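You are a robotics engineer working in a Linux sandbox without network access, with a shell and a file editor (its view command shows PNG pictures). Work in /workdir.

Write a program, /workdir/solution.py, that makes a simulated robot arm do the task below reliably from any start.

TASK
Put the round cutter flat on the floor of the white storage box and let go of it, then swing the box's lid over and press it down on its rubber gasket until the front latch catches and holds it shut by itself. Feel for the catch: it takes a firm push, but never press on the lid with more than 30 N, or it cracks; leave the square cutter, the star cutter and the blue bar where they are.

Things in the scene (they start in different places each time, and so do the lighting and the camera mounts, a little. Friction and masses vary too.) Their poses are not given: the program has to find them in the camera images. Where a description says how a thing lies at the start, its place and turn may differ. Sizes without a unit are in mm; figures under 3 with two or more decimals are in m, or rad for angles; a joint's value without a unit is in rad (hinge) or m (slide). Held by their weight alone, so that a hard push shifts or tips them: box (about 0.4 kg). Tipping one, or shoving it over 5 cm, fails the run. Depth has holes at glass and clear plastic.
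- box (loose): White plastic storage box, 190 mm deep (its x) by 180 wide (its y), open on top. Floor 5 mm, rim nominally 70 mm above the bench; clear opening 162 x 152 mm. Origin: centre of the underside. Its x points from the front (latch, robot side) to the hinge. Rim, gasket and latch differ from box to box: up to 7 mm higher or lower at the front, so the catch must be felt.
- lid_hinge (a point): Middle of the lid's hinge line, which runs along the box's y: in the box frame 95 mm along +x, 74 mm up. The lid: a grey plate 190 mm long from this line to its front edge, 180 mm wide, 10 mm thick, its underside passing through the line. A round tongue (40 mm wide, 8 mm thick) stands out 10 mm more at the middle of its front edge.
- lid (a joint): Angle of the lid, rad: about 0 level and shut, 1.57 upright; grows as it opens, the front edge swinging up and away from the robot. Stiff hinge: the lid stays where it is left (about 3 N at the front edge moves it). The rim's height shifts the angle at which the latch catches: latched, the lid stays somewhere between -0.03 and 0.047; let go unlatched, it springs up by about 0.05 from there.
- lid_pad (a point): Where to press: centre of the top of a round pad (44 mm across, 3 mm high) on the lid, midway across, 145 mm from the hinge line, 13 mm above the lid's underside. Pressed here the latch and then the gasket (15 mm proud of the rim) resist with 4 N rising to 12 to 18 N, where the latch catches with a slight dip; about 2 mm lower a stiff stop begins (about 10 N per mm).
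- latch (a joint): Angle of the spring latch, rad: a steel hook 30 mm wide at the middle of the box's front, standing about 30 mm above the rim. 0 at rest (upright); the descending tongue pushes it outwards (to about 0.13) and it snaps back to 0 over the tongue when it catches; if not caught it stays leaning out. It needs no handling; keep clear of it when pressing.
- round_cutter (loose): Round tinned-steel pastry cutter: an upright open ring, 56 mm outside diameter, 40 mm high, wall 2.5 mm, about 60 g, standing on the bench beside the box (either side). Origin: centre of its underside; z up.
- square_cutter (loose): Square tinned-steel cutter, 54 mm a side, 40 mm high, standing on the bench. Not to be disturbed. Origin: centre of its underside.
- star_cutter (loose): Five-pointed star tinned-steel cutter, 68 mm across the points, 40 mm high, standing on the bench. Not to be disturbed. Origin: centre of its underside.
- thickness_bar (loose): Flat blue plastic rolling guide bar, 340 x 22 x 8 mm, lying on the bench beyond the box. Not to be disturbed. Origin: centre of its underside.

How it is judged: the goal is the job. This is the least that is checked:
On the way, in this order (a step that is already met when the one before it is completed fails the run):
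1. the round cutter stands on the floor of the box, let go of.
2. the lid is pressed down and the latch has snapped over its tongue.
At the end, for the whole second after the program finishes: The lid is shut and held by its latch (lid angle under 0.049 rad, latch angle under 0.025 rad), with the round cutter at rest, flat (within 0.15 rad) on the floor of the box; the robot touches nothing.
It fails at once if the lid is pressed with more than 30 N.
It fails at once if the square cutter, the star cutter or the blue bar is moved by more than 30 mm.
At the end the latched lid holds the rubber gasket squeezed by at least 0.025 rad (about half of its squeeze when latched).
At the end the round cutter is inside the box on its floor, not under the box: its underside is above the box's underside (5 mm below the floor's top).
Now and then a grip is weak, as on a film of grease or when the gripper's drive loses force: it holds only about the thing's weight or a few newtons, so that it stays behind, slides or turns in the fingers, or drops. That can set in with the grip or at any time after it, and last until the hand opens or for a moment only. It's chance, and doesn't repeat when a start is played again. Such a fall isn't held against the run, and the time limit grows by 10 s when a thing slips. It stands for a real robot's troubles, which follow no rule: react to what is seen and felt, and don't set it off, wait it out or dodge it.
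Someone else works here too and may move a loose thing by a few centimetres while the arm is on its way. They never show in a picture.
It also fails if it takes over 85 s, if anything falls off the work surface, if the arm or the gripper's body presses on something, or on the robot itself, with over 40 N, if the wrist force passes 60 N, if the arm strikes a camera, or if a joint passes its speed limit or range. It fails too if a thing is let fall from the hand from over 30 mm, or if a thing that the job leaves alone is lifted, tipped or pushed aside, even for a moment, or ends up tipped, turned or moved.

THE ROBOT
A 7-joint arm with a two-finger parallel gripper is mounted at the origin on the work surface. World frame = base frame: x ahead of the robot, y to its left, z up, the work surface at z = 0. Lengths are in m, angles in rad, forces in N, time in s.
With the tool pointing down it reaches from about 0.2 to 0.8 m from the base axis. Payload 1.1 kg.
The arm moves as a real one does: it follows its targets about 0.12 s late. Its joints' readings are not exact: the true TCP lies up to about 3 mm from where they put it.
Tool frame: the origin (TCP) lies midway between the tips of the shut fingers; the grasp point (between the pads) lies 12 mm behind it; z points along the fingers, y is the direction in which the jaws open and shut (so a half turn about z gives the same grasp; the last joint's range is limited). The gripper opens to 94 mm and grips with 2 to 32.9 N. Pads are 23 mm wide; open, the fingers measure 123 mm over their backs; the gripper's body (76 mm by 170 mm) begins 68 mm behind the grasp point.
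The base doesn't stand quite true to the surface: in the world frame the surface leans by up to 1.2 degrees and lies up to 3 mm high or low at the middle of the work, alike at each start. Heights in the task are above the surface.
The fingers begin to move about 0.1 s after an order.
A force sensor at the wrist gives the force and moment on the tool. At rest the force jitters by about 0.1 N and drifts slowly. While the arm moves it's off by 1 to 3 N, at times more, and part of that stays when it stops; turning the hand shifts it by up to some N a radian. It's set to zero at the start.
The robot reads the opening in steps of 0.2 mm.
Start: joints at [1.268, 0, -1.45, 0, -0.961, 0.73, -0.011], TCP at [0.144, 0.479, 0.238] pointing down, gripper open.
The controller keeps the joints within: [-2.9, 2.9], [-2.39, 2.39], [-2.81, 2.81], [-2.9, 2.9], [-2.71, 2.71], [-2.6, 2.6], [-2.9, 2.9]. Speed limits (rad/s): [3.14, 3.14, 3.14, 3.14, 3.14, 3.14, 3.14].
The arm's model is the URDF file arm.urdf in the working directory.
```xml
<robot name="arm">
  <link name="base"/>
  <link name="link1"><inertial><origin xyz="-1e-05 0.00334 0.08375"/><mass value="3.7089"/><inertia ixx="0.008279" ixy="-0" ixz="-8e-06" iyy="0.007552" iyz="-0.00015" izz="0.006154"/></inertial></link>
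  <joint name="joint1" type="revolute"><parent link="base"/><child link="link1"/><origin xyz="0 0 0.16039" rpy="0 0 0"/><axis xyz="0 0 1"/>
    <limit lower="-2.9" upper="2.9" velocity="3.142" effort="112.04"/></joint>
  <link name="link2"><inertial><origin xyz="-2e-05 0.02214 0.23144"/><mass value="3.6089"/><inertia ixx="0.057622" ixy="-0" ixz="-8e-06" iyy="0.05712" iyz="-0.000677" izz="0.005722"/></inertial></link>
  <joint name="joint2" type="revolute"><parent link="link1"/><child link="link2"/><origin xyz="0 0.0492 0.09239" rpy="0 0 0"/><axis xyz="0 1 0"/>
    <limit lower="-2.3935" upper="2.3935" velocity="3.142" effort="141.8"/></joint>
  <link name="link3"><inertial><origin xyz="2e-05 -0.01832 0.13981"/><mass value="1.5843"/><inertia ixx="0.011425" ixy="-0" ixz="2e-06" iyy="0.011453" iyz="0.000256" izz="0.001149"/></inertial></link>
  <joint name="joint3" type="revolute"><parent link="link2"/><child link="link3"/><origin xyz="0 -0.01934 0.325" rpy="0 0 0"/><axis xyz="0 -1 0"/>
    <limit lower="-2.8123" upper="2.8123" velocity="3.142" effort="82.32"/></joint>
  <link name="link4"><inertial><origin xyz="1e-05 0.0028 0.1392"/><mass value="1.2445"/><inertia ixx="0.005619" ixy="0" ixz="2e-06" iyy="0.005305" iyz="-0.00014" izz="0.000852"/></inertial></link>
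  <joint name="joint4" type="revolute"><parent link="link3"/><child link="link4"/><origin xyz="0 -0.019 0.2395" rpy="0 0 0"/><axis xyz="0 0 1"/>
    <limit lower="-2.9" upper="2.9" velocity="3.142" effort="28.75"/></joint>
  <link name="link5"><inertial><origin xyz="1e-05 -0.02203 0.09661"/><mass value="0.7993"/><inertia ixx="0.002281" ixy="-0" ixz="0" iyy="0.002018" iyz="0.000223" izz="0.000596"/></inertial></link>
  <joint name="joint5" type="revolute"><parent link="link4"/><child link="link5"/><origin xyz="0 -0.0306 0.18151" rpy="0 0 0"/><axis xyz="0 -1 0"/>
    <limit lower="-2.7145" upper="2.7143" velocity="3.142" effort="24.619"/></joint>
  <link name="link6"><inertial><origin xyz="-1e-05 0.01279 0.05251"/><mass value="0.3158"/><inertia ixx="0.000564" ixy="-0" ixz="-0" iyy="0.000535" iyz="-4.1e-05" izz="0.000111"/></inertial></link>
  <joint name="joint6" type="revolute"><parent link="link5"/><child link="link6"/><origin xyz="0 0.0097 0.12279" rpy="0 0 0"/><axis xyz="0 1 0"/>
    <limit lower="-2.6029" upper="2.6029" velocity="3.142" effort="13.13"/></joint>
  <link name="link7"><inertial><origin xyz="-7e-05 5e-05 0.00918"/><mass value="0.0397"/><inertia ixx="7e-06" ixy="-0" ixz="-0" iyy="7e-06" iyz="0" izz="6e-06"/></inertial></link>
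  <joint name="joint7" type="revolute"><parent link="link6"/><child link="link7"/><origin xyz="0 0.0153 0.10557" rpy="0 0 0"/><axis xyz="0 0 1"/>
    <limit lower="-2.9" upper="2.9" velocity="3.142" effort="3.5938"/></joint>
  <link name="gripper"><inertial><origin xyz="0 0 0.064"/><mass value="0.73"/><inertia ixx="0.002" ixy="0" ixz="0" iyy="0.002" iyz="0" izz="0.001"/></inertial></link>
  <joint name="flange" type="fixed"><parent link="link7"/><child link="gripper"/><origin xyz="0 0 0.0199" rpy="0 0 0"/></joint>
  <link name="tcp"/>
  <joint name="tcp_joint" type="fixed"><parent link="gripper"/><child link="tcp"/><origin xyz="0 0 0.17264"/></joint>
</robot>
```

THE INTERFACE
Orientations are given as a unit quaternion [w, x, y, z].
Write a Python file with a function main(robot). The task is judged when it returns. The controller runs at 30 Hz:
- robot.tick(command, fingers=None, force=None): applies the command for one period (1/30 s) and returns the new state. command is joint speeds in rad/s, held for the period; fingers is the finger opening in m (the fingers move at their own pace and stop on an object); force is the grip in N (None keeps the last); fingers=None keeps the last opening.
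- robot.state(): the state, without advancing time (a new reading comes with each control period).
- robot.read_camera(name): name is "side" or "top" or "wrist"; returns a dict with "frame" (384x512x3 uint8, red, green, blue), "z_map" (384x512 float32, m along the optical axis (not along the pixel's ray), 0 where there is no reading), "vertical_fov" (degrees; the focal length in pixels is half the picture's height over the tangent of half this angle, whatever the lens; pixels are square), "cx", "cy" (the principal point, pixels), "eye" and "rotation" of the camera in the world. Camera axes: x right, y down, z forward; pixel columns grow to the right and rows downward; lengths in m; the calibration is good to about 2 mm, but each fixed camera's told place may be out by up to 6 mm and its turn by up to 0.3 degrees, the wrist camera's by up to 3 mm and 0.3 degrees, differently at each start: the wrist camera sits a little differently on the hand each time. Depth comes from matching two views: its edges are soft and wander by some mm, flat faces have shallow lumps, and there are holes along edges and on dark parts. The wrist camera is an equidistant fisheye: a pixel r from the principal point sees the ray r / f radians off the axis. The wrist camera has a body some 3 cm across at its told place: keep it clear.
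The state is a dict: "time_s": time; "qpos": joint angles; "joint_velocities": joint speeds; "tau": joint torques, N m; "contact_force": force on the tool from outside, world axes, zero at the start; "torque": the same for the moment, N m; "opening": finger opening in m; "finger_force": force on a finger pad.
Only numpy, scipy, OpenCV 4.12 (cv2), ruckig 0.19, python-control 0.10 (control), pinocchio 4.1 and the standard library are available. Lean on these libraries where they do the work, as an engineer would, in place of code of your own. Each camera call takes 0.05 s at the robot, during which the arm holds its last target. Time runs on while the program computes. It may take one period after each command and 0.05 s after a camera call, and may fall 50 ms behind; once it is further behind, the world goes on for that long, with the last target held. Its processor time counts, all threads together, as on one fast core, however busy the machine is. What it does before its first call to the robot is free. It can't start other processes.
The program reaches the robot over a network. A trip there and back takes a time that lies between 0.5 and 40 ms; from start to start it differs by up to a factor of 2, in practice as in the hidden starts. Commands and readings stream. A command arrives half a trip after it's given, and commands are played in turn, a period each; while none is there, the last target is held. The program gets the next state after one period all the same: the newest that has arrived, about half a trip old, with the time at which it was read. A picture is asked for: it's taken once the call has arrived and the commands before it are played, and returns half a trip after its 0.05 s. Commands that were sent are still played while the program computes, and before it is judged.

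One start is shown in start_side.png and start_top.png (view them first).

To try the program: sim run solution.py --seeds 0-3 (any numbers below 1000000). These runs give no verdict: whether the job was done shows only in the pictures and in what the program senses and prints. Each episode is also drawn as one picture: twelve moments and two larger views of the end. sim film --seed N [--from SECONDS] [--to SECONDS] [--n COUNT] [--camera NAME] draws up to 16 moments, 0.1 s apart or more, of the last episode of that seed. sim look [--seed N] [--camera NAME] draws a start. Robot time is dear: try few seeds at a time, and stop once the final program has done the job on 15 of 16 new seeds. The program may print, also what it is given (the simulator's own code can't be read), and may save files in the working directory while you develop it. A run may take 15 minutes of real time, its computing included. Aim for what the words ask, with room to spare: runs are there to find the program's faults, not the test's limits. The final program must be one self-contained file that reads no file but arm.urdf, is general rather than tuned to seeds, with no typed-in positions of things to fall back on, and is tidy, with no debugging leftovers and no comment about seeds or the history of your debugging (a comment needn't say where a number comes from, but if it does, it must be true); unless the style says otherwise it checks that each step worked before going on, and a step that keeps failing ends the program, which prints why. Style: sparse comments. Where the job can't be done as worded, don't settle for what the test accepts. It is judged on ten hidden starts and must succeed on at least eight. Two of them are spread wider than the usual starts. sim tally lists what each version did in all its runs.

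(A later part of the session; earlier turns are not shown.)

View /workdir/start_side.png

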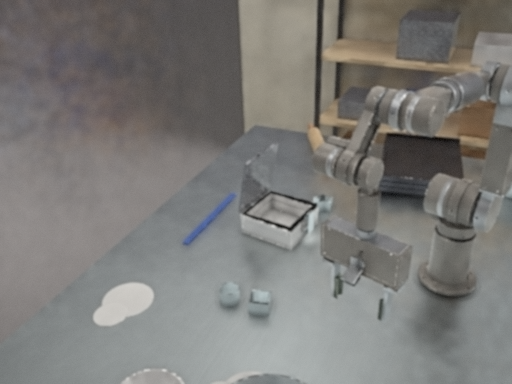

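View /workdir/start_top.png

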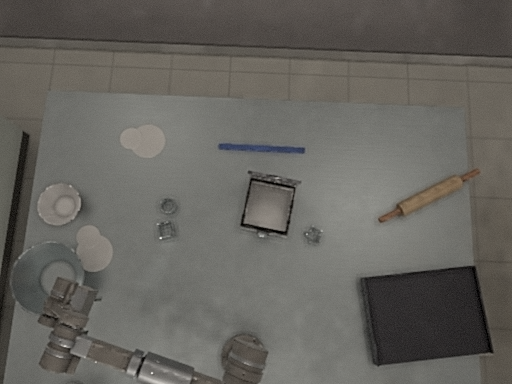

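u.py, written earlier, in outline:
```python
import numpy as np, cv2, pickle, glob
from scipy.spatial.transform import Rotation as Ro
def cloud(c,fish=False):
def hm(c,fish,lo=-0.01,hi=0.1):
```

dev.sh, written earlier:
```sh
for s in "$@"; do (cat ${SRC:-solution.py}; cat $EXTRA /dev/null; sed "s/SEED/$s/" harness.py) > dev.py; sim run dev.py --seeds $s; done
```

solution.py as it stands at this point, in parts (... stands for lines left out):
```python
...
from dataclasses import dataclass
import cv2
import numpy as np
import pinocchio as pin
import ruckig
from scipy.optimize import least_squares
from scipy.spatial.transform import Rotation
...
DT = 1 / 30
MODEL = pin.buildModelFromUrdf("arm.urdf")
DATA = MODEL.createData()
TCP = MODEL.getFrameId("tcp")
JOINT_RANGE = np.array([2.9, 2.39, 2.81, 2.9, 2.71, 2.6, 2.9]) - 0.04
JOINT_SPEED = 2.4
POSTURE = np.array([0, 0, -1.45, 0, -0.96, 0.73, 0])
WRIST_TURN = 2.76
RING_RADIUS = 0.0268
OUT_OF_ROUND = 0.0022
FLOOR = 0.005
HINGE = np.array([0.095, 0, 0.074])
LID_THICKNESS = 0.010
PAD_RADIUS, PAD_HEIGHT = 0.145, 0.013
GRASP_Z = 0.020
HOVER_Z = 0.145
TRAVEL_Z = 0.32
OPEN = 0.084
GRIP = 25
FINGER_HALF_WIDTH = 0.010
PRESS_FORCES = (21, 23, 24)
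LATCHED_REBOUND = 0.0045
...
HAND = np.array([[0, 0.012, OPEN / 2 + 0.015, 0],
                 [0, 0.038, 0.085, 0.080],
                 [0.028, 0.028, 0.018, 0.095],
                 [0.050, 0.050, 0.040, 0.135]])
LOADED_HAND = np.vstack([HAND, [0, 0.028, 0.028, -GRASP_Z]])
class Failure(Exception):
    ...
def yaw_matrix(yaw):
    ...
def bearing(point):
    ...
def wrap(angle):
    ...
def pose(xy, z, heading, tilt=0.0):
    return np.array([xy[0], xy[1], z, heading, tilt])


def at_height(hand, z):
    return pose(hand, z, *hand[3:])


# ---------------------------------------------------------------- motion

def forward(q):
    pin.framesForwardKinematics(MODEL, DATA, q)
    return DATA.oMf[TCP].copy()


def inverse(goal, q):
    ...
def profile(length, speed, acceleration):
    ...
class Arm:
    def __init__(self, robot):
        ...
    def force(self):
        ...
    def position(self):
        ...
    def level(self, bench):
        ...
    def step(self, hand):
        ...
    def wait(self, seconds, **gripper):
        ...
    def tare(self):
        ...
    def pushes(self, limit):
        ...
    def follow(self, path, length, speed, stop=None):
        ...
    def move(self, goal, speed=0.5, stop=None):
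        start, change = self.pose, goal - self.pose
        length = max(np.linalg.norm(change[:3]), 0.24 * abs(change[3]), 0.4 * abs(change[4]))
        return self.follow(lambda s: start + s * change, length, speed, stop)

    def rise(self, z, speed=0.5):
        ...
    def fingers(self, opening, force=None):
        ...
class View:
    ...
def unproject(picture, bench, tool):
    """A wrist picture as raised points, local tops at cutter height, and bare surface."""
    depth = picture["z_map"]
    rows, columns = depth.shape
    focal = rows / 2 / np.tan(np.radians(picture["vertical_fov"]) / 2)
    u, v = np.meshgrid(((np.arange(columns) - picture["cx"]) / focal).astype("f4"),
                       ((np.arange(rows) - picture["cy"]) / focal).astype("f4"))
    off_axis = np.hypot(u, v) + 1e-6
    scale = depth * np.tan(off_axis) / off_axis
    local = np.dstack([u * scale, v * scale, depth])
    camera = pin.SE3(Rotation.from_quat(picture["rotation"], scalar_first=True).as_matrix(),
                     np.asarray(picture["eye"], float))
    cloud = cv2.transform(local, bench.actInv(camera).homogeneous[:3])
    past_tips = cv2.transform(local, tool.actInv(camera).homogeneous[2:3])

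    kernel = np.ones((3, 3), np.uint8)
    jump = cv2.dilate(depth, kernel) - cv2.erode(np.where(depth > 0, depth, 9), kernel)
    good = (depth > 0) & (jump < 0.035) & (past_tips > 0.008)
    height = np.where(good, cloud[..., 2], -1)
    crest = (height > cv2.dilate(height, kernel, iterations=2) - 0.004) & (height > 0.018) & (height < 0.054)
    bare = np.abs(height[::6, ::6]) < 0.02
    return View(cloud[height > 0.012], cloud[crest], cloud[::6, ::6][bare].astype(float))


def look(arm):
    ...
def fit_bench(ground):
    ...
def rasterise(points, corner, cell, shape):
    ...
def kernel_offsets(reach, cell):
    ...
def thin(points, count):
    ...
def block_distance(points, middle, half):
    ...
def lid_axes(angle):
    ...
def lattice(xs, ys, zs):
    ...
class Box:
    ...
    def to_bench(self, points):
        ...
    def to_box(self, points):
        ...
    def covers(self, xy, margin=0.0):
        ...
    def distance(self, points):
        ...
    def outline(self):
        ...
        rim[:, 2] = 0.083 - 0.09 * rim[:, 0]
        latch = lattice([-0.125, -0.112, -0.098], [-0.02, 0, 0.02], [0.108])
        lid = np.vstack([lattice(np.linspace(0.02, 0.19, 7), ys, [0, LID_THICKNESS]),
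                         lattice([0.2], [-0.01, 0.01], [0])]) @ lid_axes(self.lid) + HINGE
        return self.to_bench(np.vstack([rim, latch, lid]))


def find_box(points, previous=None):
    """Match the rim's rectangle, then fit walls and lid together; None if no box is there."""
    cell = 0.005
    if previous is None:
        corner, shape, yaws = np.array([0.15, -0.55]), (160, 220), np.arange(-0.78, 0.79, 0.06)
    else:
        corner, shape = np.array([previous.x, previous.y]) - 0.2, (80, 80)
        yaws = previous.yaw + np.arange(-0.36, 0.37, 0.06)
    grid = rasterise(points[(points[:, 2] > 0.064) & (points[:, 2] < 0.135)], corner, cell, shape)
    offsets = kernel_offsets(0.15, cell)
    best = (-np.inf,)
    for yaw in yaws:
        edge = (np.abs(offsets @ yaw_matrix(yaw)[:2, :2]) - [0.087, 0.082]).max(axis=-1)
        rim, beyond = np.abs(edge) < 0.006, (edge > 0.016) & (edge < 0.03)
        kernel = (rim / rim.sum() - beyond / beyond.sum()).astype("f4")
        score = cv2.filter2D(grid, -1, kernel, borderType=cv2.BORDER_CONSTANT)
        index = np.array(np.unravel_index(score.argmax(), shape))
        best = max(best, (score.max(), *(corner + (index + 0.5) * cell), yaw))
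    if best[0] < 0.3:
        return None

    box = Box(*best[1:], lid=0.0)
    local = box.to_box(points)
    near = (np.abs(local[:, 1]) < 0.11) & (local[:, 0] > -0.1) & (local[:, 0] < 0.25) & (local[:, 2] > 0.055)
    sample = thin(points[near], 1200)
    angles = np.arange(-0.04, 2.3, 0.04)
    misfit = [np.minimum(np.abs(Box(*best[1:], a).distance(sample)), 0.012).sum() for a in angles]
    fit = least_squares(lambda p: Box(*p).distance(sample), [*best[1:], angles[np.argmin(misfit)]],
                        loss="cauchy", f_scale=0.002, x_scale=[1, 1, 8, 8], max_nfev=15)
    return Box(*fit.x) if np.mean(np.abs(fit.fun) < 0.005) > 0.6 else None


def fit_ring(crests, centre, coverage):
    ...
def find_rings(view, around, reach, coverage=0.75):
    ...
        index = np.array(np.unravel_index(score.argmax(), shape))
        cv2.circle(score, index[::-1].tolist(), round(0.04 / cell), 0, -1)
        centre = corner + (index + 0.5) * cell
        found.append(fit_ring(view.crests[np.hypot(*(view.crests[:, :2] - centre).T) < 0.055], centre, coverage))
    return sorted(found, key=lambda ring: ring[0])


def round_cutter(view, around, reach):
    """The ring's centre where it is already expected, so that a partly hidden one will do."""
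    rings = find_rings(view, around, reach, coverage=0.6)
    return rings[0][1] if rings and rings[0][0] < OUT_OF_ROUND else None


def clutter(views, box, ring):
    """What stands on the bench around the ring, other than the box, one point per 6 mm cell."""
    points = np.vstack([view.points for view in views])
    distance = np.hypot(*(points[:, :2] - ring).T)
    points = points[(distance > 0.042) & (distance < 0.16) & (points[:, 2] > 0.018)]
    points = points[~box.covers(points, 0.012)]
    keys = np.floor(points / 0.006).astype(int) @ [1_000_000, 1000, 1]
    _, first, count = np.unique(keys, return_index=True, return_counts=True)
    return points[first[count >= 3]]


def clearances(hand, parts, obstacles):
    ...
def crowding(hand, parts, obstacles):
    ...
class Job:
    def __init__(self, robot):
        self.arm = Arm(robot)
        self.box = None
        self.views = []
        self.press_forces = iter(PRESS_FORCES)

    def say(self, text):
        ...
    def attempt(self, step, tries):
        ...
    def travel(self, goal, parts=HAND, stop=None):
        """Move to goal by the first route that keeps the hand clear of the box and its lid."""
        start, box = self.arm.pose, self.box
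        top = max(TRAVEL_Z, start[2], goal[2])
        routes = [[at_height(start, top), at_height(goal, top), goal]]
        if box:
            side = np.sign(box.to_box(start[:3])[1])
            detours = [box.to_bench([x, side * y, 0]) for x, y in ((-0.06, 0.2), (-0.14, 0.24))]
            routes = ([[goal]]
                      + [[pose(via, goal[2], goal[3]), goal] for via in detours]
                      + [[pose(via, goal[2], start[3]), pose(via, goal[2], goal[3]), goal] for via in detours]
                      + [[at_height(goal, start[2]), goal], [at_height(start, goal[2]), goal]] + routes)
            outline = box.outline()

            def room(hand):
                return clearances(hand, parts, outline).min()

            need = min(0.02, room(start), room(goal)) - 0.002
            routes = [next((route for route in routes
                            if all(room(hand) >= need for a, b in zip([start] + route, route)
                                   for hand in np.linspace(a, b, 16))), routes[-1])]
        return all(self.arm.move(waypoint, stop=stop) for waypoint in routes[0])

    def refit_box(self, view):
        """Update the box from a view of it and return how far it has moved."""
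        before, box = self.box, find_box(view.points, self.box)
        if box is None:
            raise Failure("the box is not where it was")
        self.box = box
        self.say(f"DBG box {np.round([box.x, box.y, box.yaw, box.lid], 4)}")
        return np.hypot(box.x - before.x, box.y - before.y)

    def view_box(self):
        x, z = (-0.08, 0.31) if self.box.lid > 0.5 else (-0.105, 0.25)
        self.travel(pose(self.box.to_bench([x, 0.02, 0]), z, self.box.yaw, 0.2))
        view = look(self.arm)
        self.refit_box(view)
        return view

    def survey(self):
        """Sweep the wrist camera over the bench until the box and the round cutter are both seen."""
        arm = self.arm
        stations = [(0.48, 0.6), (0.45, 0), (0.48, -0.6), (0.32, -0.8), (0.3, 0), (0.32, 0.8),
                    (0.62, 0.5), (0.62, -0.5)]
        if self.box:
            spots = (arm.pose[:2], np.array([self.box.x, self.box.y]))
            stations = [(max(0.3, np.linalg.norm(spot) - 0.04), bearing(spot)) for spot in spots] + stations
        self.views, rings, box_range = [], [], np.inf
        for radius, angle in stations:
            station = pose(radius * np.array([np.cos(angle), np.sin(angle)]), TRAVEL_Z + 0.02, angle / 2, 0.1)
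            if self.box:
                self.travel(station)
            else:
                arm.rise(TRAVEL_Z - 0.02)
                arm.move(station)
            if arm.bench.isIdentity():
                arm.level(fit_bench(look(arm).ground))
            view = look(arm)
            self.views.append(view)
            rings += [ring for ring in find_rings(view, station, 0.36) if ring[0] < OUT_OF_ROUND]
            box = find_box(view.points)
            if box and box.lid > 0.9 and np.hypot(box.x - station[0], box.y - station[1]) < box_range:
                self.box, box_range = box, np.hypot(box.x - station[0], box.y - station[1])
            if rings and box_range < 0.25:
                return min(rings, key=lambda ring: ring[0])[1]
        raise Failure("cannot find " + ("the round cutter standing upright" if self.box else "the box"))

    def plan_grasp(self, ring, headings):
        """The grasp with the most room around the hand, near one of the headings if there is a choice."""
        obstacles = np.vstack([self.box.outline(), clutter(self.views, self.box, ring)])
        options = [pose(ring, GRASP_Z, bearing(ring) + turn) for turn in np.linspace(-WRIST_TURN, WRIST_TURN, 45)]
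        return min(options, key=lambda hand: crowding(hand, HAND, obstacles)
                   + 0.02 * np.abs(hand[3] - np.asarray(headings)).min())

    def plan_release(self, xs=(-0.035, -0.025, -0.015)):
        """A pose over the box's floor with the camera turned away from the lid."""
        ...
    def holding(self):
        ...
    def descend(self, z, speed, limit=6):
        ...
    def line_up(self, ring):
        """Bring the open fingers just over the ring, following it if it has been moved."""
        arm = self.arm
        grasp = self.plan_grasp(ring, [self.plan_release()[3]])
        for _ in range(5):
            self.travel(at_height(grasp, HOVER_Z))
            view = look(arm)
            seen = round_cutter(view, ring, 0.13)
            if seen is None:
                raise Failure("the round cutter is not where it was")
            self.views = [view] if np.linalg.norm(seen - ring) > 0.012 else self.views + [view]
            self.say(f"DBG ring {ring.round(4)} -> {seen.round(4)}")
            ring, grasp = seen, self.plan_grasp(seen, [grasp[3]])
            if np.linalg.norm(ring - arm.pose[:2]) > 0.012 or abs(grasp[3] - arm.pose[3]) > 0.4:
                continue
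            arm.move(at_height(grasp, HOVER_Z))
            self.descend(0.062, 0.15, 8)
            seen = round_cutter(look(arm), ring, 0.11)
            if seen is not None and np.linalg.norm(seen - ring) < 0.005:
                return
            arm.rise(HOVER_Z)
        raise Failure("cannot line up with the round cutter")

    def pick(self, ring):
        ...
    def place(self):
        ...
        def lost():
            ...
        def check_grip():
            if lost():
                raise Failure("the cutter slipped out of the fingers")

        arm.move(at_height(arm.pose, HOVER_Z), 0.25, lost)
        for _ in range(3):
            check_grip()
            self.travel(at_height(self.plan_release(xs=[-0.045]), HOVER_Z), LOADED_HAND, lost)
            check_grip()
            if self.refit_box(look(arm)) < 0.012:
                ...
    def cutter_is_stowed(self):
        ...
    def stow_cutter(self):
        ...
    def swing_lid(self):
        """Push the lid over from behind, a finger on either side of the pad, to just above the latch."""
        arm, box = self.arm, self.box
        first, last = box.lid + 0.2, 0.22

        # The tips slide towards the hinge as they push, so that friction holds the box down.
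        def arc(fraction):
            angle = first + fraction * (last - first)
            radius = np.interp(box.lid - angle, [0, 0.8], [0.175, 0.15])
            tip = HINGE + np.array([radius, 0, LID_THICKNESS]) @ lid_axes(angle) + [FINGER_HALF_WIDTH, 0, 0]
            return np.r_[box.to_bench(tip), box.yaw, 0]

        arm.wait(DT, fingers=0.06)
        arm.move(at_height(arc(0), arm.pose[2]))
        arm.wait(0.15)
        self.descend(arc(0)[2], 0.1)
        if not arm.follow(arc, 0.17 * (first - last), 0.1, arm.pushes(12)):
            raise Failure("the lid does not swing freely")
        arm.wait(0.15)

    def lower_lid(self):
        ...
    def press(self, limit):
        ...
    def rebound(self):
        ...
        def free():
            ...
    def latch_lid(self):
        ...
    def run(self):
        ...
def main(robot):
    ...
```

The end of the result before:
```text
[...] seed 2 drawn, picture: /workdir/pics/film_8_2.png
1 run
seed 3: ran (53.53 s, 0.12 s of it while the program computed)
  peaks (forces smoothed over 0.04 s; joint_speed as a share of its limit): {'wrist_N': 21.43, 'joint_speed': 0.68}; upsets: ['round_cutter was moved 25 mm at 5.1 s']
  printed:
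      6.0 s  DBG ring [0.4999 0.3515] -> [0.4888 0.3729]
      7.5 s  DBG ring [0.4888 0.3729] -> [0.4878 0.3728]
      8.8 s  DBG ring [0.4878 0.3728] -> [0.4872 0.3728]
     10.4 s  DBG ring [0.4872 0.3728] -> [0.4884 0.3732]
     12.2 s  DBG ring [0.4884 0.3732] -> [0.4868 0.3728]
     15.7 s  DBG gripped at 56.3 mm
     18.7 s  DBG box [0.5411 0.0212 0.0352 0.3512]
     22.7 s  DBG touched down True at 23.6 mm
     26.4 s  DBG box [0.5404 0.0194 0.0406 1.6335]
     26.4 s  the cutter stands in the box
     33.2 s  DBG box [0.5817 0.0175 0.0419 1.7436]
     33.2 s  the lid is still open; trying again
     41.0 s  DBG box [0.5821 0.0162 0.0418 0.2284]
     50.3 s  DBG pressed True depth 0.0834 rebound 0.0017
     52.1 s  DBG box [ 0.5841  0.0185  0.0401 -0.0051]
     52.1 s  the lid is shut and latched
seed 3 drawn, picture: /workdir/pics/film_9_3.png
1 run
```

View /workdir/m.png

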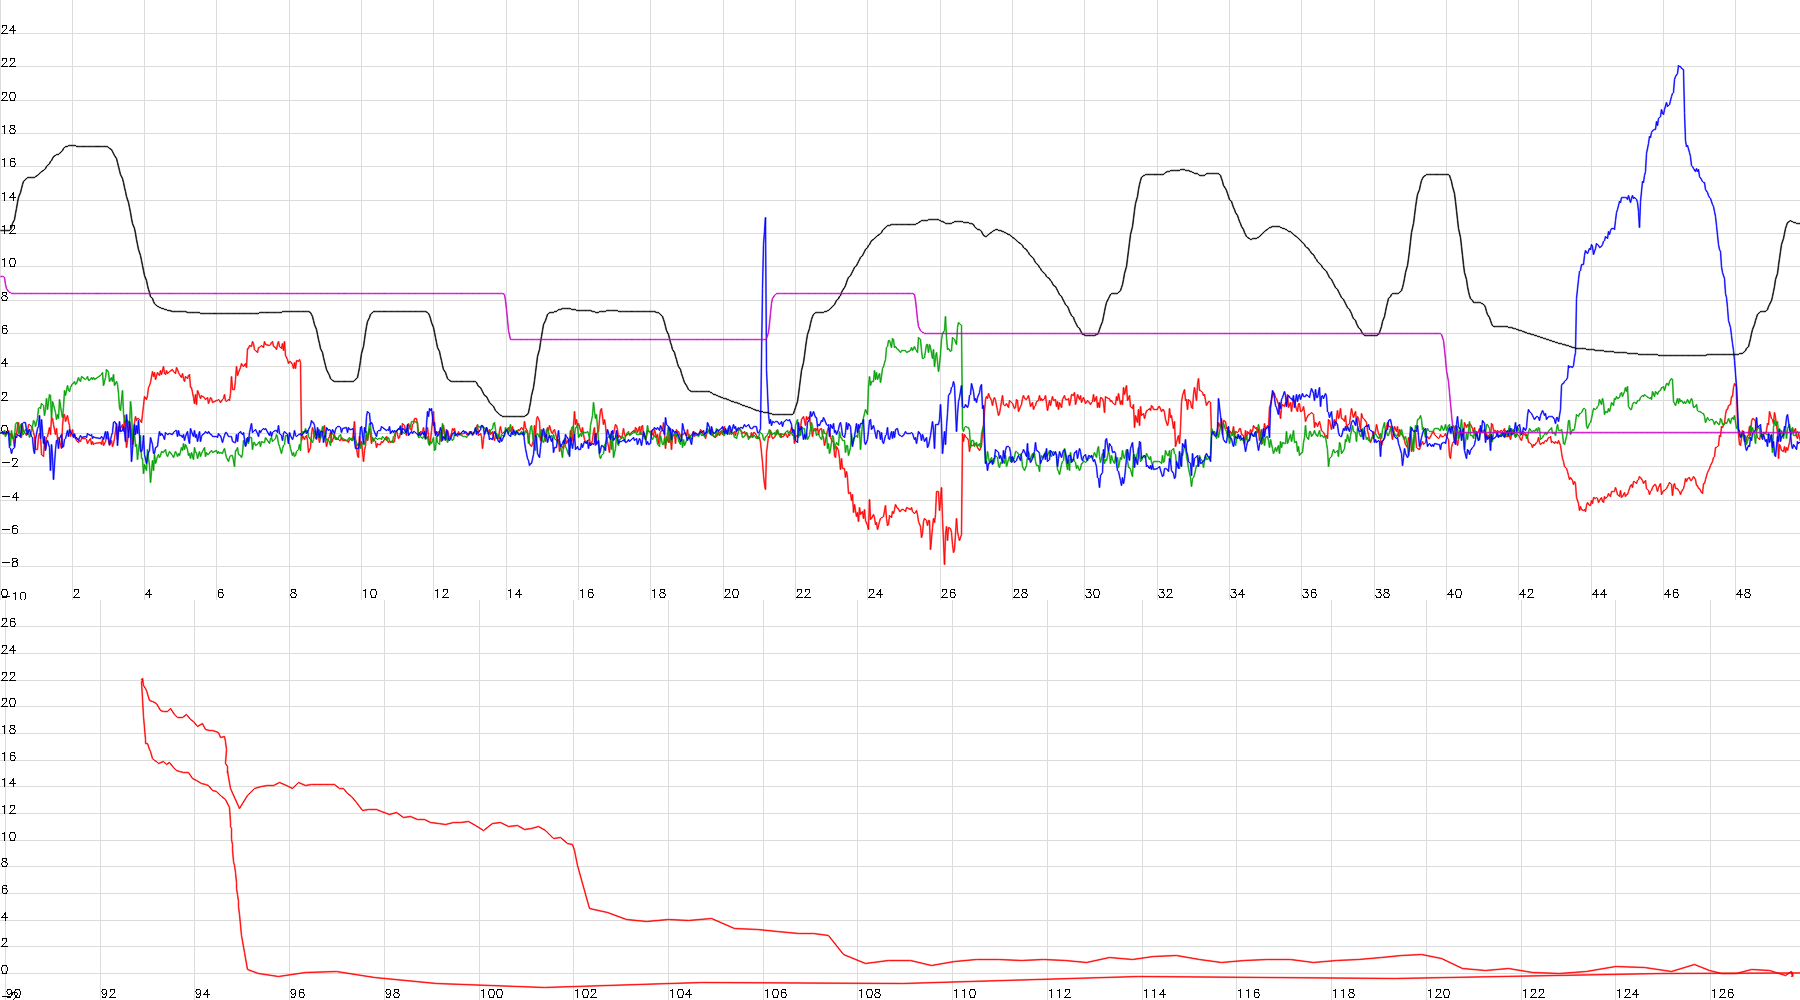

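```bash
cd /workdir; cat > t2.py <<'E'
from u import *
from solution import *
np.set_printoptions(precision=3,suppress=True)
rows=[]
for s,idx in ((4,(2,3,4,5)),(2,(4,5,6,7))):
  o=pickle.load(open(f'd/run_{s}.pk','rb'));r=[]
  for c in o['pics']: print(c['t'],c['pose'],c['q'])
  for i in idx:
    c=o['pics'][i];v=unproject(c,pin.SE3(c['bench']),forward(c['q']));ring=c['pose'][:2];b=Box(*c['box'])
    print(find_rings(v,ring,.11,.6))
    C=clutter([v],b,ring)-[*ring,0];P=v.points-[*ring,0]
    r.append(np.vstack([scat(-A[:,1],A[:,0],A[:,2],(-.16,.16),(-.16,.16),(0,.15),1300) for A in (P,C)]))
  rows.append(np.hstack(r))
cv2.imwrite('m1.png',np.vstack(rows))
E
python t2.py
```

View /workdir/m1.png

```text
2.2583 [0.396 0.271 0.34  0.3   0.1  ] [ 0.615 -0.128 -1.364 -0.032 -1.013  0.798  0.306]
2.625 [0.399 0.271 0.343 0.3   0.1  ] [ 0.615 -0.128 -1.364 -0.032 -1.013  0.798  0.306]
4.675 [0.428 0.218 0.145 2.478 0.   ] [ 0.464 -0.03  -1.683 -0.004 -0.916  0.565 -2.013]
5.875 [ 0.429  0.218  0.145  1.975 -0.   ] [ 0.463 -0.026 -1.68  -0.004 -0.915  0.566 -1.511]
7.3417 [0.429 0.217 0.145 2.978 0.   ] [ 0.463 -0.027 -1.68  -0.004 -0.915  0.566 -2.515]
9.475 [ 0.429  0.218  0.062  2.603 -0.   ] [ 0.463  0.053 -1.785 -0.004 -0.838  0.459 -2.139]
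10.575 [ 0.429  0.218  0.145  2.603 -0.   ] [ 0.464 -0.026 -1.679 -0.004 -0.915  0.566 -2.139]
12.7083 [0.429 0.218 0.062 2.979 0.   ] [ 0.463  0.052 -1.785 -0.004 -0.838  0.459 -2.515]
17.4083 [0.518 0.114 0.145 2.976 0.   ] [ 0.208  0.11  -1.544 -0.002 -0.87   0.609 -2.768]
25.075 [ 0.462  0.148  0.25  -0.204  0.2  ] [ 0.395 -0.217 -1.651 -0.116 -0.962  0.572  0.594]
31.9083 [ 0.486  0.141  0.31  -0.21   0.2  ] [ 0.361 -0.155 -1.475 -0.111 -0.967  0.677  0.553]
39.675 [ 0.53   0.126  0.31  -0.212  0.2  ] [ 0.297 -0.054 -1.388 -0.1   -0.923  0.701  0.494]
49.775 [ 0.507  0.131  0.25  -0.212  0.2  ] [ 0.322 -0.113 -1.564 -0.104 -0.918  0.592  0.531]
[(np.float64(0.0004071640056922493), array([0.429, 0.218]))]
[(np.float64(0.00031126695415592846), array([0.429, 0.217]))]
[(np.float64(0.00044678460432431437), array([0.429, 0.218]))]
[(np.float64(0.0026528339915816313), array([0.428, 0.22 ]))]
2.2583 [0.396 0.271 0.34  0.3   0.1  ] [ 0.615 -0.128 -1.364 -0.032 -1.013  0.798  0.306]
2.6333 [0.4  0.27 0.34 0.3  0.1 ] [ 0.615 -0.128 -1.364 -0.032 -1.013  0.798  0.306]
4.175 [ 0.45 -0.    0.34 -0.    0.1 ] [-0.008 -0.235 -1.447 -0.002 -1.054  0.764 -0.009]
5.7167 [ 0.396 -0.271  0.34  -0.3    0.1  ] [-0.647 -0.148 -1.378  0.04  -1.018  0.789 -0.336]
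7.425 [ 0.352 -0.38   0.145  1.058  0.   ] [-0.841  0.073 -1.573  0.007 -0.883  0.602 -1.899]
8.2667 [ 0.372 -0.391  0.145  1.071  0.   ] [-0.827  0.133 -1.512  0.006 -0.864  0.623 -1.899]
11.475 [ 0.373 -0.391  0.145 -3.57   0.   ] [-0.826  0.134 -1.511  0.006 -0.864  0.623  2.743]
12.75 [ 0.375 -0.387  0.145 -2.934  0.   ] [-0.817  0.131 -1.513  0.006 -0.865  0.622  2.116]
14.4583 [ 0.375 -0.386  0.145 -1.427  0.   ] [-0.816  0.127 -1.518  0.006 -0.866  0.621  0.611]
15.9667 [ 0.347 -0.357  0.34  -0.4    0.1  ] [-0.856 -0.094 -1.333  0.052 -0.996  0.807 -0.442]
17.775 [0.541 0.015 0.34  0.014 0.1  ] [ 0.022  0.016 -1.235 -0.004 -0.942  0.838  0.007]
19.7167 [ 0.368 -0.389  0.145  0.692  0.   ] [-0.829  0.12  -1.525  0.006 -0.868  0.618 -1.522]
21.0583 [ 0.371 -0.391  0.145 -0.058  0.   ] [-0.827  0.131 -1.514  0.006 -0.865  0.622 -0.769]
22.2667 [ 0.37  -0.389  0.145 -0.561  0.   ] [-0.828  0.125 -1.52   0.006 -0.867  0.62  -0.268]
23.8417 [ 0.369 -0.388  0.062 -0.56   0.   ] [-0.826  0.194 -1.625  0.007 -0.801  0.512 -0.268]
28.8167 [0.537 0.025 0.145 2.806 0.   ] [ 0.039  0.125 -1.519 -0.003 -0.867  0.62  -2.766]
36.425 [ 0.513  0.054  0.31  -0.195  0.2  ] [ 0.154 -0.148 -1.461 -0.072 -0.956  0.674  0.337]
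43.4667 [ 0.507  0.053  0.31  -0.206  0.2  ] [ 0.154 -0.164 -1.474 -0.074 -0.963  0.67   0.347]
54.2417 [ 0.478  0.055  0.25  -0.205  0.2  ] [ 0.17  -0.253 -1.67  -0.077 -0.967  0.56   0.371]
[(np.float64(0.0007804969248099852), array([ 0.372, -0.391]))]
[(np.float64(0.0005625887755267431), array([ 0.373, -0.391]))]
[(np.float64(0.0006715511302981652), array([ 0.375, -0.387]))]
[(np.float64(0.0007224341545908306), array([ 0.375, -0.386]))]
```

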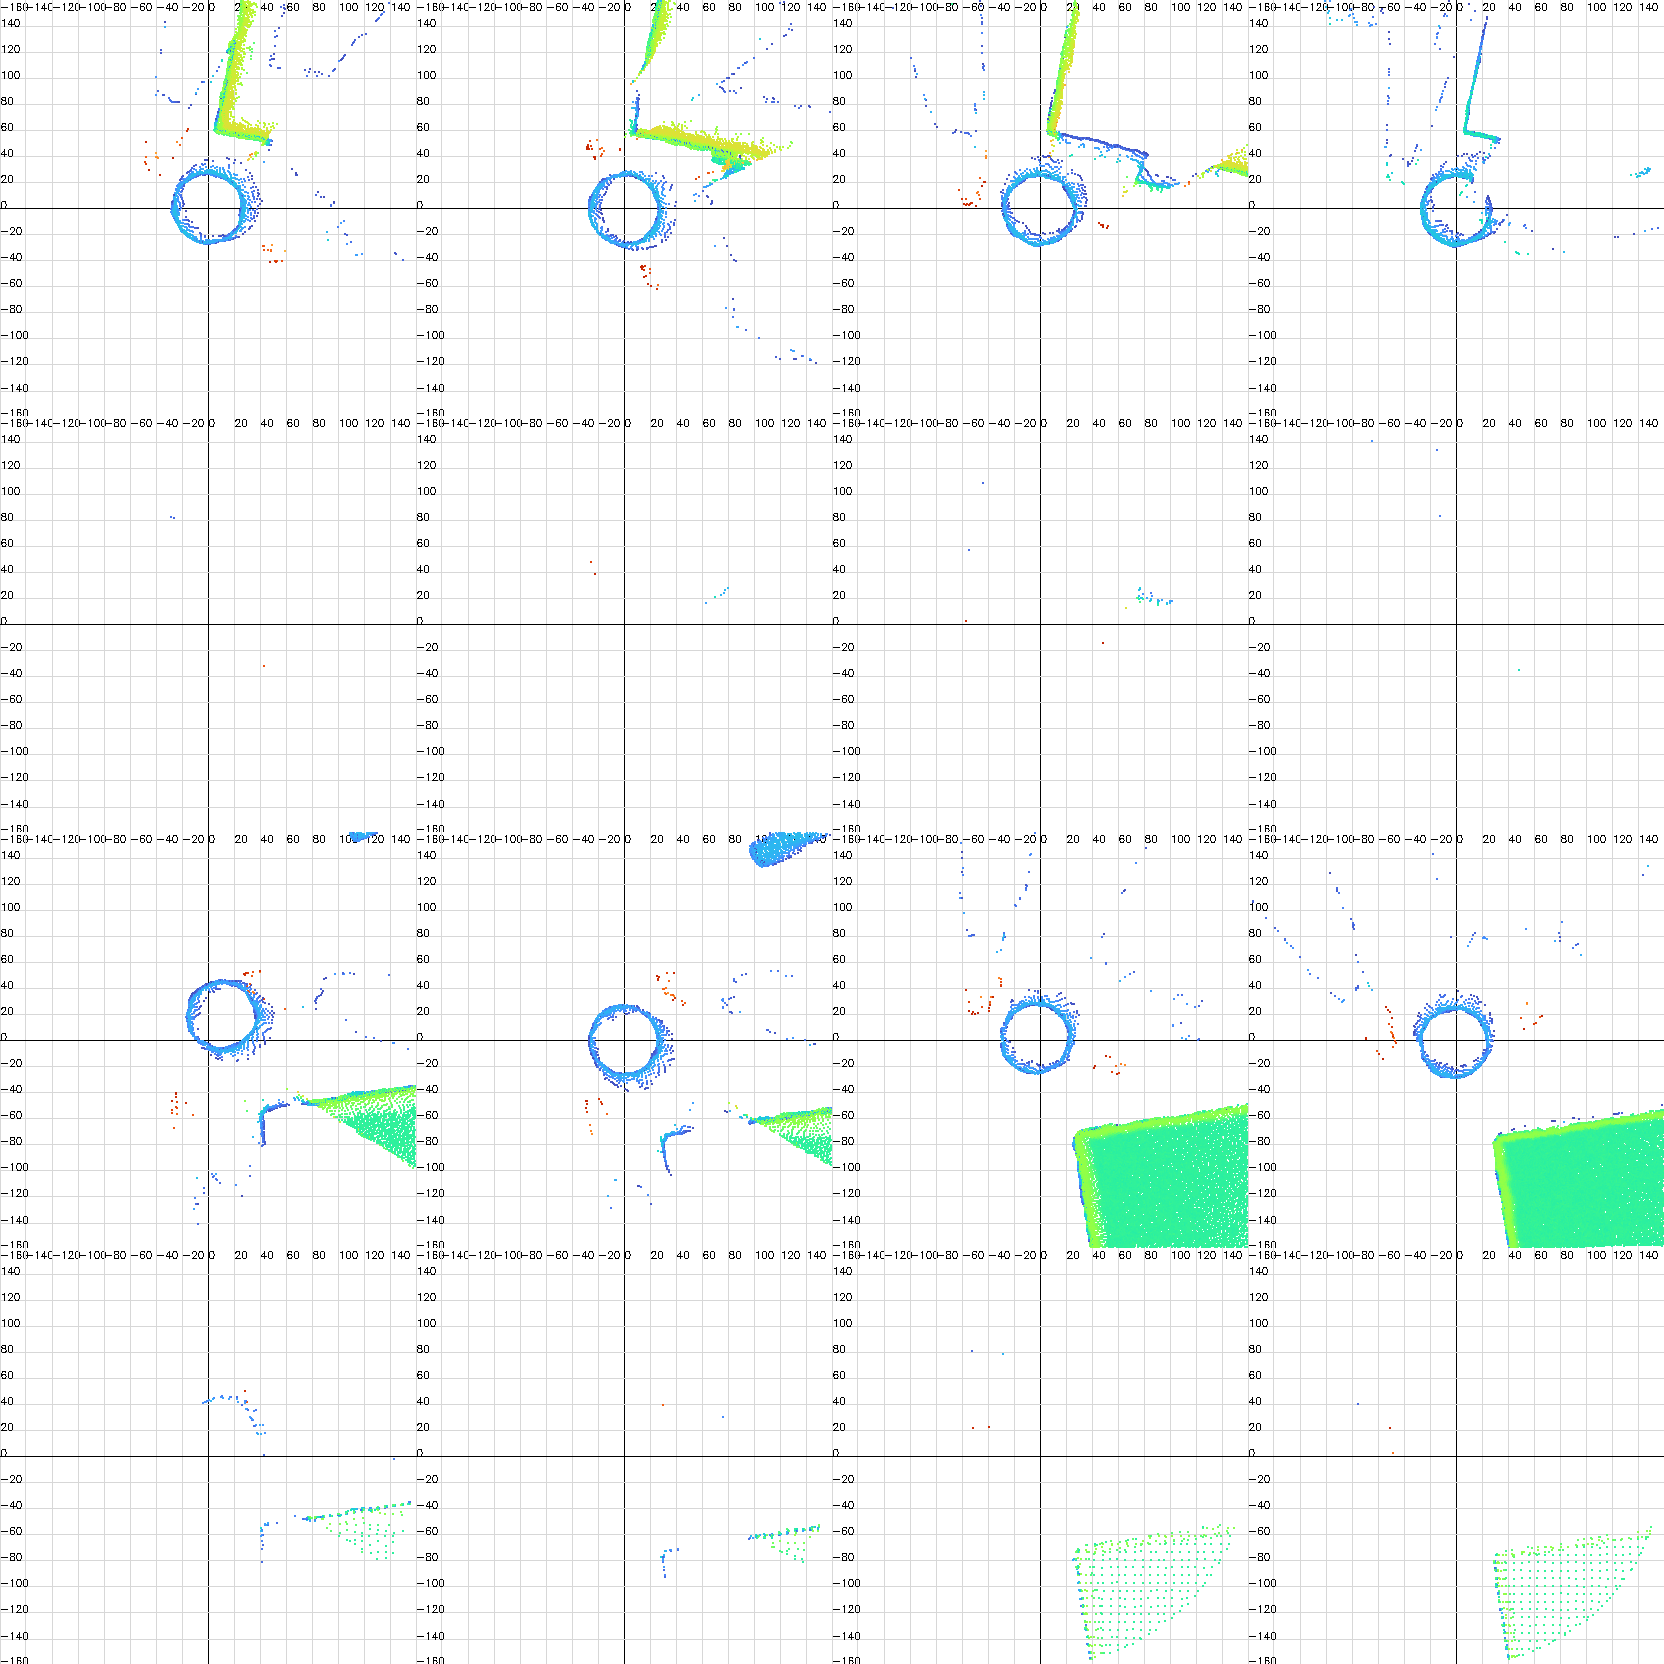

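```bash
cd /workdir; cat > ed.py <<'E'
def edit(*pairs,f='solution.py'):
    s=open(f).read()
    for a,b in pairs:
        assert s.count(a)==1,(s.count(a),a)
        s=s.replace(a,b)
    open(f,'w').write(s)
E
python - <<'E'
from ed import edit
edit(("""    good = (depth > 0) & (jump < 0.035) & (past_tips > 0.008)
""","""    hand = cv2.dilate(((depth > 0) & (past_tips < 0.008)).astype(np.uint8), kernel, iterations=5)
    good = (depth > 0) & (jump < 0.035) & (hand == 0)
"""),
("""# ---------------------------------------------------------------- motion
""","""def wrist_turn(hand):
    return hand[3] - bearing(hand)


def between(start, goal, fraction):
    \"\"\"A pose on the straight line from start to goal, with the last joint turning evenly.\"\"\"
    hand = start + fraction * (goal - start)
    hand[3] = bearing(hand) + wrist_turn(start) + fraction * (wrist_turn(goal) - wrist_turn(start))
    return hand


# ---------------------------------------------------------------- motion
"""),
("0.24 * abs(change[3]), 0.4 * abs(change[4]))\n        return self.follow(lambda s: start + s * change,","0.24 * abs(turn), 0.4 * abs(change[4]))\n        return self.follow(lambda s: between(start, goal, s),"),
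("        start, change = self.pose, goal - self.pose\n","        start, change = self.pose, goal - self.pose\n        turn = wrist_turn(goal) - wrist_turn(start)\n"),
("def find_box(points, previous=None):","def find_box(points, previous=None, lid_in_view=True):"),
("""    angles = np.arange(-0.04, 2.3, 0.04)
""","""    angles = np.arange(-0.04, 2.3, 0.04) if lid_in_view else [previous.lid]
"""),
("""    fit = least_squares(lambda p: Box(*p).distance(sample), [*best[1:], angles[np.argmin(misfit)]],
                        loss="cauchy", f_scale=0.002, x_scale=[1, 1, 8, 8], max_nfev=15)
    return Box(*fit.x) if np.mean(np.abs(fit.fun) < 0.005) > 0.6 else None
""","""    guess, free = [*best[1:], angles[np.argmin(misfit)]], 4 if lid_in_view else 3
    fit = least_squares(lambda p: Box(*p, *guess[free:]).distance(sample), guess[:free],
                        loss="cauchy", f_scale=0.002, x_scale=[1, 1, 8, 8][:free], max_nfev=15)
    return Box(*fit.x, *guess[free:]) if np.mean(np.abs(fit.fun) < 0.005) > 0.6 else None
"""),
("""def round_cutter(view, around, reach):""","def round_cutter(view, around, reach, tolerance=OUT_OF_ROUND):"),
("rings[0][0] < OUT_OF_ROUND else None","rings[0][0] < tolerance else None"),
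("coverage=0.6)","coverage=0.55)"),
("""def clutter(views, box, ring):
    \"\"\"What stands on the bench around the ring, other than the box, one point per 6 mm cell.\"\"\"
    points = np.vstack([view.points for view in views])
    distance = np.hypot(*(points[:, :2] - ring).T)
    points = points[(distance > 0.042) & (distance < 0.16) & (points[:, 2] > 0.018)]
""","""def surroundings(view, box, ring):
    \"\"\"What stands on the bench around the ring, other than the box, one point per 6 mm cell.\"\"\"
    points = view.points
    distance = np.hypot(*(points[:, :2] - ring).T)
    points = points[(distance > 0.042) & (distance < 0.2) & (points[:, 2] > 0.018)]
"""),
("""            routes = ([[goal]]
                      + [[pose(via, goal[2], goal[3]), goal] for via in detours]
                      + [[pose(via, goal[2], start[3]), pose(via, goal[2], goal[3]), goal] for via in detours]
                      + [[at_height(goal, start[2]), goal], [at_height(start, goal[2]), goal]] + routes)
""","""            turns = [[pose(via, goal[2], bearing(via) + wrist_turn(end)) for end in (start, goal)] for via in detours]
            routes = ([[goal], [at_height(goal, start[2]), goal], [at_height(start, goal[2]), goal]]
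                      + [[after, goal] for _, after in turns]
                      + [[before, after, goal] for before, after in turns] + routes)
"""),
("""                            if all(room(hand) >= need for a, b in zip([start] + route, route)
                                   for hand in np.linspace(a, b, 16))), routes[-1])]""","""                            if all(room(between(a, b, s)) >= need for a, b in zip([start] + route, route)
                                   for s in np.linspace(0, 1, 16))), routes[-1])]"""),
("def refit_box(self, view):","def refit_box(self, view, lid_in_view=True):"),
("find_box(view.points, self.box)","find_box(view.points, self.box, lid_in_view)"),
("self.refit_box(look(arm)) < 0.012","self.refit_box(look(arm), lid_in_view=False) < 0.012"),
("""        x, z = (-0.08, 0.31) if self.box.lid > 0.5 else (-0.105, 0.25)
""","""        x, z = (-0.09, TRAVEL_Z) if self.box.lid > 0.5 else (-0.105, 0.25)
"""),
("        arm.move(at_height(arc(0), arm.pose[2]))\n","        self.travel(at_height(arc(0), TRAVEL_Z))\n"),
("        self.views = []\n","        self.clutter = np.empty((0, 3))\n"),
("self.views, rings, box_range","views, rings, box_range"),
("self.views.append(view)","views.append(view)"),
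("""                return min(rings, key=lambda ring: ring[0])[1]
""","""                ring = min(rings, key=lambda ring: ring[0])[1]
                self.clutter = np.vstack([surroundings(view, self.box, ring) for view in views])
                return ring
"""),
('''    def plan_grasp(self, ring, headings):
        """The grasp with the most room around the hand, near one of the headings if there is a choice."""
        obstacles = np.vstack([self.box.outline(), clutter(self.views, self.box, ring)])
''','''    def plan_grasp(self, ring, heading):
        """A grasp with room around the hand, as near the given heading as that allows."""
        obstacles = np.vstack([self.box.outline(), self.clutter[np.hypot(*(self.clutter[:, :2] - ring).T) > 0.04]])
        wanted = pose(ring, GRASP_Z, np.clip(heading, bearing(ring) - WRIST_TURN, bearing(ring) + WRIST_TURN))
        if clearances(wanted, HAND, obstacles).min() > 0.018:
            return wanted
'''),
("""crowding(hand, HAND, obstacles)
                   + 0.02 * np.abs(hand[3] - np.asarray(headings)).min())""","crowding(hand, HAND, obstacles) + 0.02 * abs(hand[3] - heading))"),
("[self.plan_release()[3]])","self.plan_release()[3])"),
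("self.views = [view] if np.linalg.norm(seen - ring) > 0.012 else self.views + [view]","self.clutter = np.vstack([self.clutter, surroundings(view, self.box, seen)])"),
("[grasp[3]])","grasp[3])"),
("round_cutter(look(arm), ring, 0.11)","round_cutter(look(arm), ring, 0.11, tolerance=0.004)"),
("np.linalg.norm(seen - ring) < 0.005","np.linalg.norm(seen - ring) < 0.006"),
)
E
cat > t3.py <<'E'
from u import *
from solution import *
np.set_printoptions(precision=4,suppress=True)
for s in (1,2,3,4,6):
  o=pickle.load(open(f'd/run_{s}.pk','rb'))
  for c in o['pics']:
    v=unproject(c,pin.SE3(c['bench']),forward(c['q']))
    if c['pose'][2]<.07: print(s,find_rings(v,c['pose'],.11,.55), [k/20 for k in range(10,20) if find_rings(v,c['pose'],.11,k/20)[0][0]<1][-1])
    elif c['box'] and c['pose'][2]<.15 and Box(*c['box']).covers(c['pose']): print('  ',np.array(c['box']),find_box(v.points,Box(*c['box']),False))
E
python t3.py; bash dev.sh 4 7 8 9
```

```text
1 [(np.float64(0.0007032751580151677), array([0.3697, 0.3993]))] 0.95
   [0.5297 0.1533 0.2292 1.4987] Box(x=np.float64(0.5290838070622279), y=np.float64(0.15226928187801528), yaw=np.float64(0.3087436511677283), lid=np.float64(1.4987025823529045))
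   [0.5336 0.1527 0.2289 1.5017] Box(x=np.float64(0.533452021040665), y=np.float64(0.152433985259201), yaw=np.float64(0.23052386663910204), lid=np.float64(1.5016635855915335))
2 [(np.float64(0.0007933930343040885), array([ 0.37  , -0.3883]))] 0.95
   [ 0.5813  0.0154 -0.2043  1.5052] Box(x=np.float64(0.5877651943986606), y=np.float64(0.019307309580686015), yaw=np.float64(-0.19687182077828394), lid=np.float64(1.5051819863369866))
3 [(np.float64(0.0005858383602703199), array([0.4875, 0.3725]))] 0.95
   [0.5397 0.0212 0.0436 1.6409] Box(x=np.float64(0.5412957843485614), y=np.float64(0.020863332785119093), yaw=np.float64(0.037425811989307806), lid=np.float64(1.6408947768734563))
4 [(np.float64(0.0005348508872591454), array([0.4288, 0.2184]))] 0.9
4 [(np.float64(0.0005880729478914623), array([0.4283, 0.2187]))] 0.9
   [ 0.5619  0.1048 -0.203   1.6311] Box(x=np.float64(0.5610522260184531), y=np.float64(0.10662191242823145), yaw=np.float64(-0.20496820870280166), lid=np.float64(1.631127348557946))
6 [(np.float64(0.0007474633339433828), array([ 0.4514, -0.2865]))] 0.9
   [ 0.5151  0.0926 -0.0647  1.3807] Box(x=np.float64(0.5169176052943324), y=np.float64(0.09507002848109433), yaw=np.float64(-0.05383998008562027), lid=np.float64(1.3807016617521304))
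seed 4: ran (38.0 s)
  peaks (forces smoothed over 0.04 s; joint_speed as a share of its limit): {'wrist_N': 22.21, 'joint_speed': 0.73}
  printed:
      4.7 s  DBG ring [0.4276 0.2175] -> [0.4291 0.2176]
      7.8 s  DBG gripped at 56.3 mm
     11.0 s  DBG box [ 0.5609  0.1067 -0.2046  1.6304]
     14.9 s  DBG touched down True at 25.7 mm
     18.8 s  DBG box [ 0.5606  0.1063 -0.209   1.6353]
     18.8 s  the cutter stands in the box
     26.3 s  DBG box [ 0.5625  0.1067 -0.2043  0.1943]
     34.9 s  DBG pressed True depth 0.0929 rebound 0.0021
     36.6 s  DBG box [ 0.5634  0.1045 -0.2046  0.0276]
     36.6 s  the lid is shut and latched
seed 4 drawn, picture: /workdir/pics/film_10_4.png
1 run
seed 7: ran (38.79 s, 0.1 s of it while the program computed)
  peaks (forces smoothed over 0.04 s; joint_speed as a share of its limit): {'wrist_N': 21.27, 'joint_speed': 0.71}
  printed:
      6.2 s  DBG ring [0.6387 0.2991] -> [0.6397 0.2992]
      9.3 s  DBG gripped at 56.3 mm
     11.8 s  DBG box [ 0.5589 -0.0228 -0.1353  1.534 ]
     15.7 s  DBG touched down True at 24.0 mm
     19.5 s  DBG box [ 0.5557 -0.0252 -0.1363  1.5323]
     19.5 s  the cutter stands in the box
     26.8 s  DBG box [ 0.555  -0.0256 -0.1329  0.206 ]
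     35.6 s  DBG pressed True depth 0.0850 rebound 0.0014
     37.4 s  DBG box [ 0.5591 -0.0244 -0.1441 -0.0195]
     37.4 s  the lid is shut and latched
seed 7 drawn, picture: /workdir/pics/film_11_7.png
1 run
seed 8: ran (41.59 s, 0.1 s of it while the program computed)
  peaks (forces smoothed over 0.04 s; joint_speed as a share of its limit): {'wrist_N': 22.07, 'joint_speed': 0.7}; upsets: ['round_cutter was moved 16 mm at 5.7 s']
  printed:
      6.3 s  DBG ring [ 0.4158 -0.2642] -> [ 0.4278 -0.2494]
      7.2 s  DBG ring [ 0.4278 -0.2494] -> [ 0.4279 -0.2496]
     10.3 s  DBG gripped at 55.6 mm
     13.3 s  DBG box [ 0.5224 -0.0091  0.1301  1.3907]
     17.2 s  DBG touched down True at 26.2 mm
     21.9 s  DBG box [ 0.5193 -0.0076  0.1422  1.393 ]
     21.9 s  the cutter stands in the box
     28.8 s  DBG box [ 0.5152 -0.0112  0.1429  0.2214]
     38.4 s  DBG pressed True depth 0.0846 rebound 0.0021
     40.2 s  DBG box [ 0.5208 -0.0094  0.1491 -0.0092]
     40.2 s  the lid is shut and latched
seed 8 drawn, picture: /workdir/pics/film_12_8.png
1 run
seed 9: ran (51.12 s, 0.05 s of it while the program computed)
  peaks (forces smoothed over 0.04 s; joint_speed as a share of its limit): {'wrist_N': 21.58, 'joint_speed': 0.72}; upsets: ['round_cutter was moved 22 mm at 5.8 s']
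  printed:
      6.5 s  DBG ring [0.4829 0.4036] -> [0.4612 0.3975]
      7.3 s  DBG ring [0.4612 0.3975] -> [0.4612 0.3972]
     10.4 s  DBG gripped at 54.4 mm
     10.9 s  the cutter slipped out of the fingers; trying again
     17.9 s  DBG ring [0.4592 0.3931] -> [0.4566 0.3971]
     21.1 s  DBG gripped at 54.4 mm
     24.0 s  DBG box [ 0.5926 -0.0974  0.1381  1.5868]
     27.9 s  DBG touched down True at 24.5 mm
     31.7 s  DBG box [ 0.593  -0.1021  0.1427  1.5872]
     31.7 s  the cutter stands in the box
     39.1 s  DBG box [ 0.5899 -0.1037  0.1423  0.225 ]
     48.0 s  DBG pressed True depth 0.0907 rebound 0.0024
     49.7 s  DBG box [ 0.5947 -0.103   0.1421  0.0363]
     49.7 s  the lid is shut and latched
seed 9 drawn, picture: /workdir/pics/film_13_9.png
1 run
```

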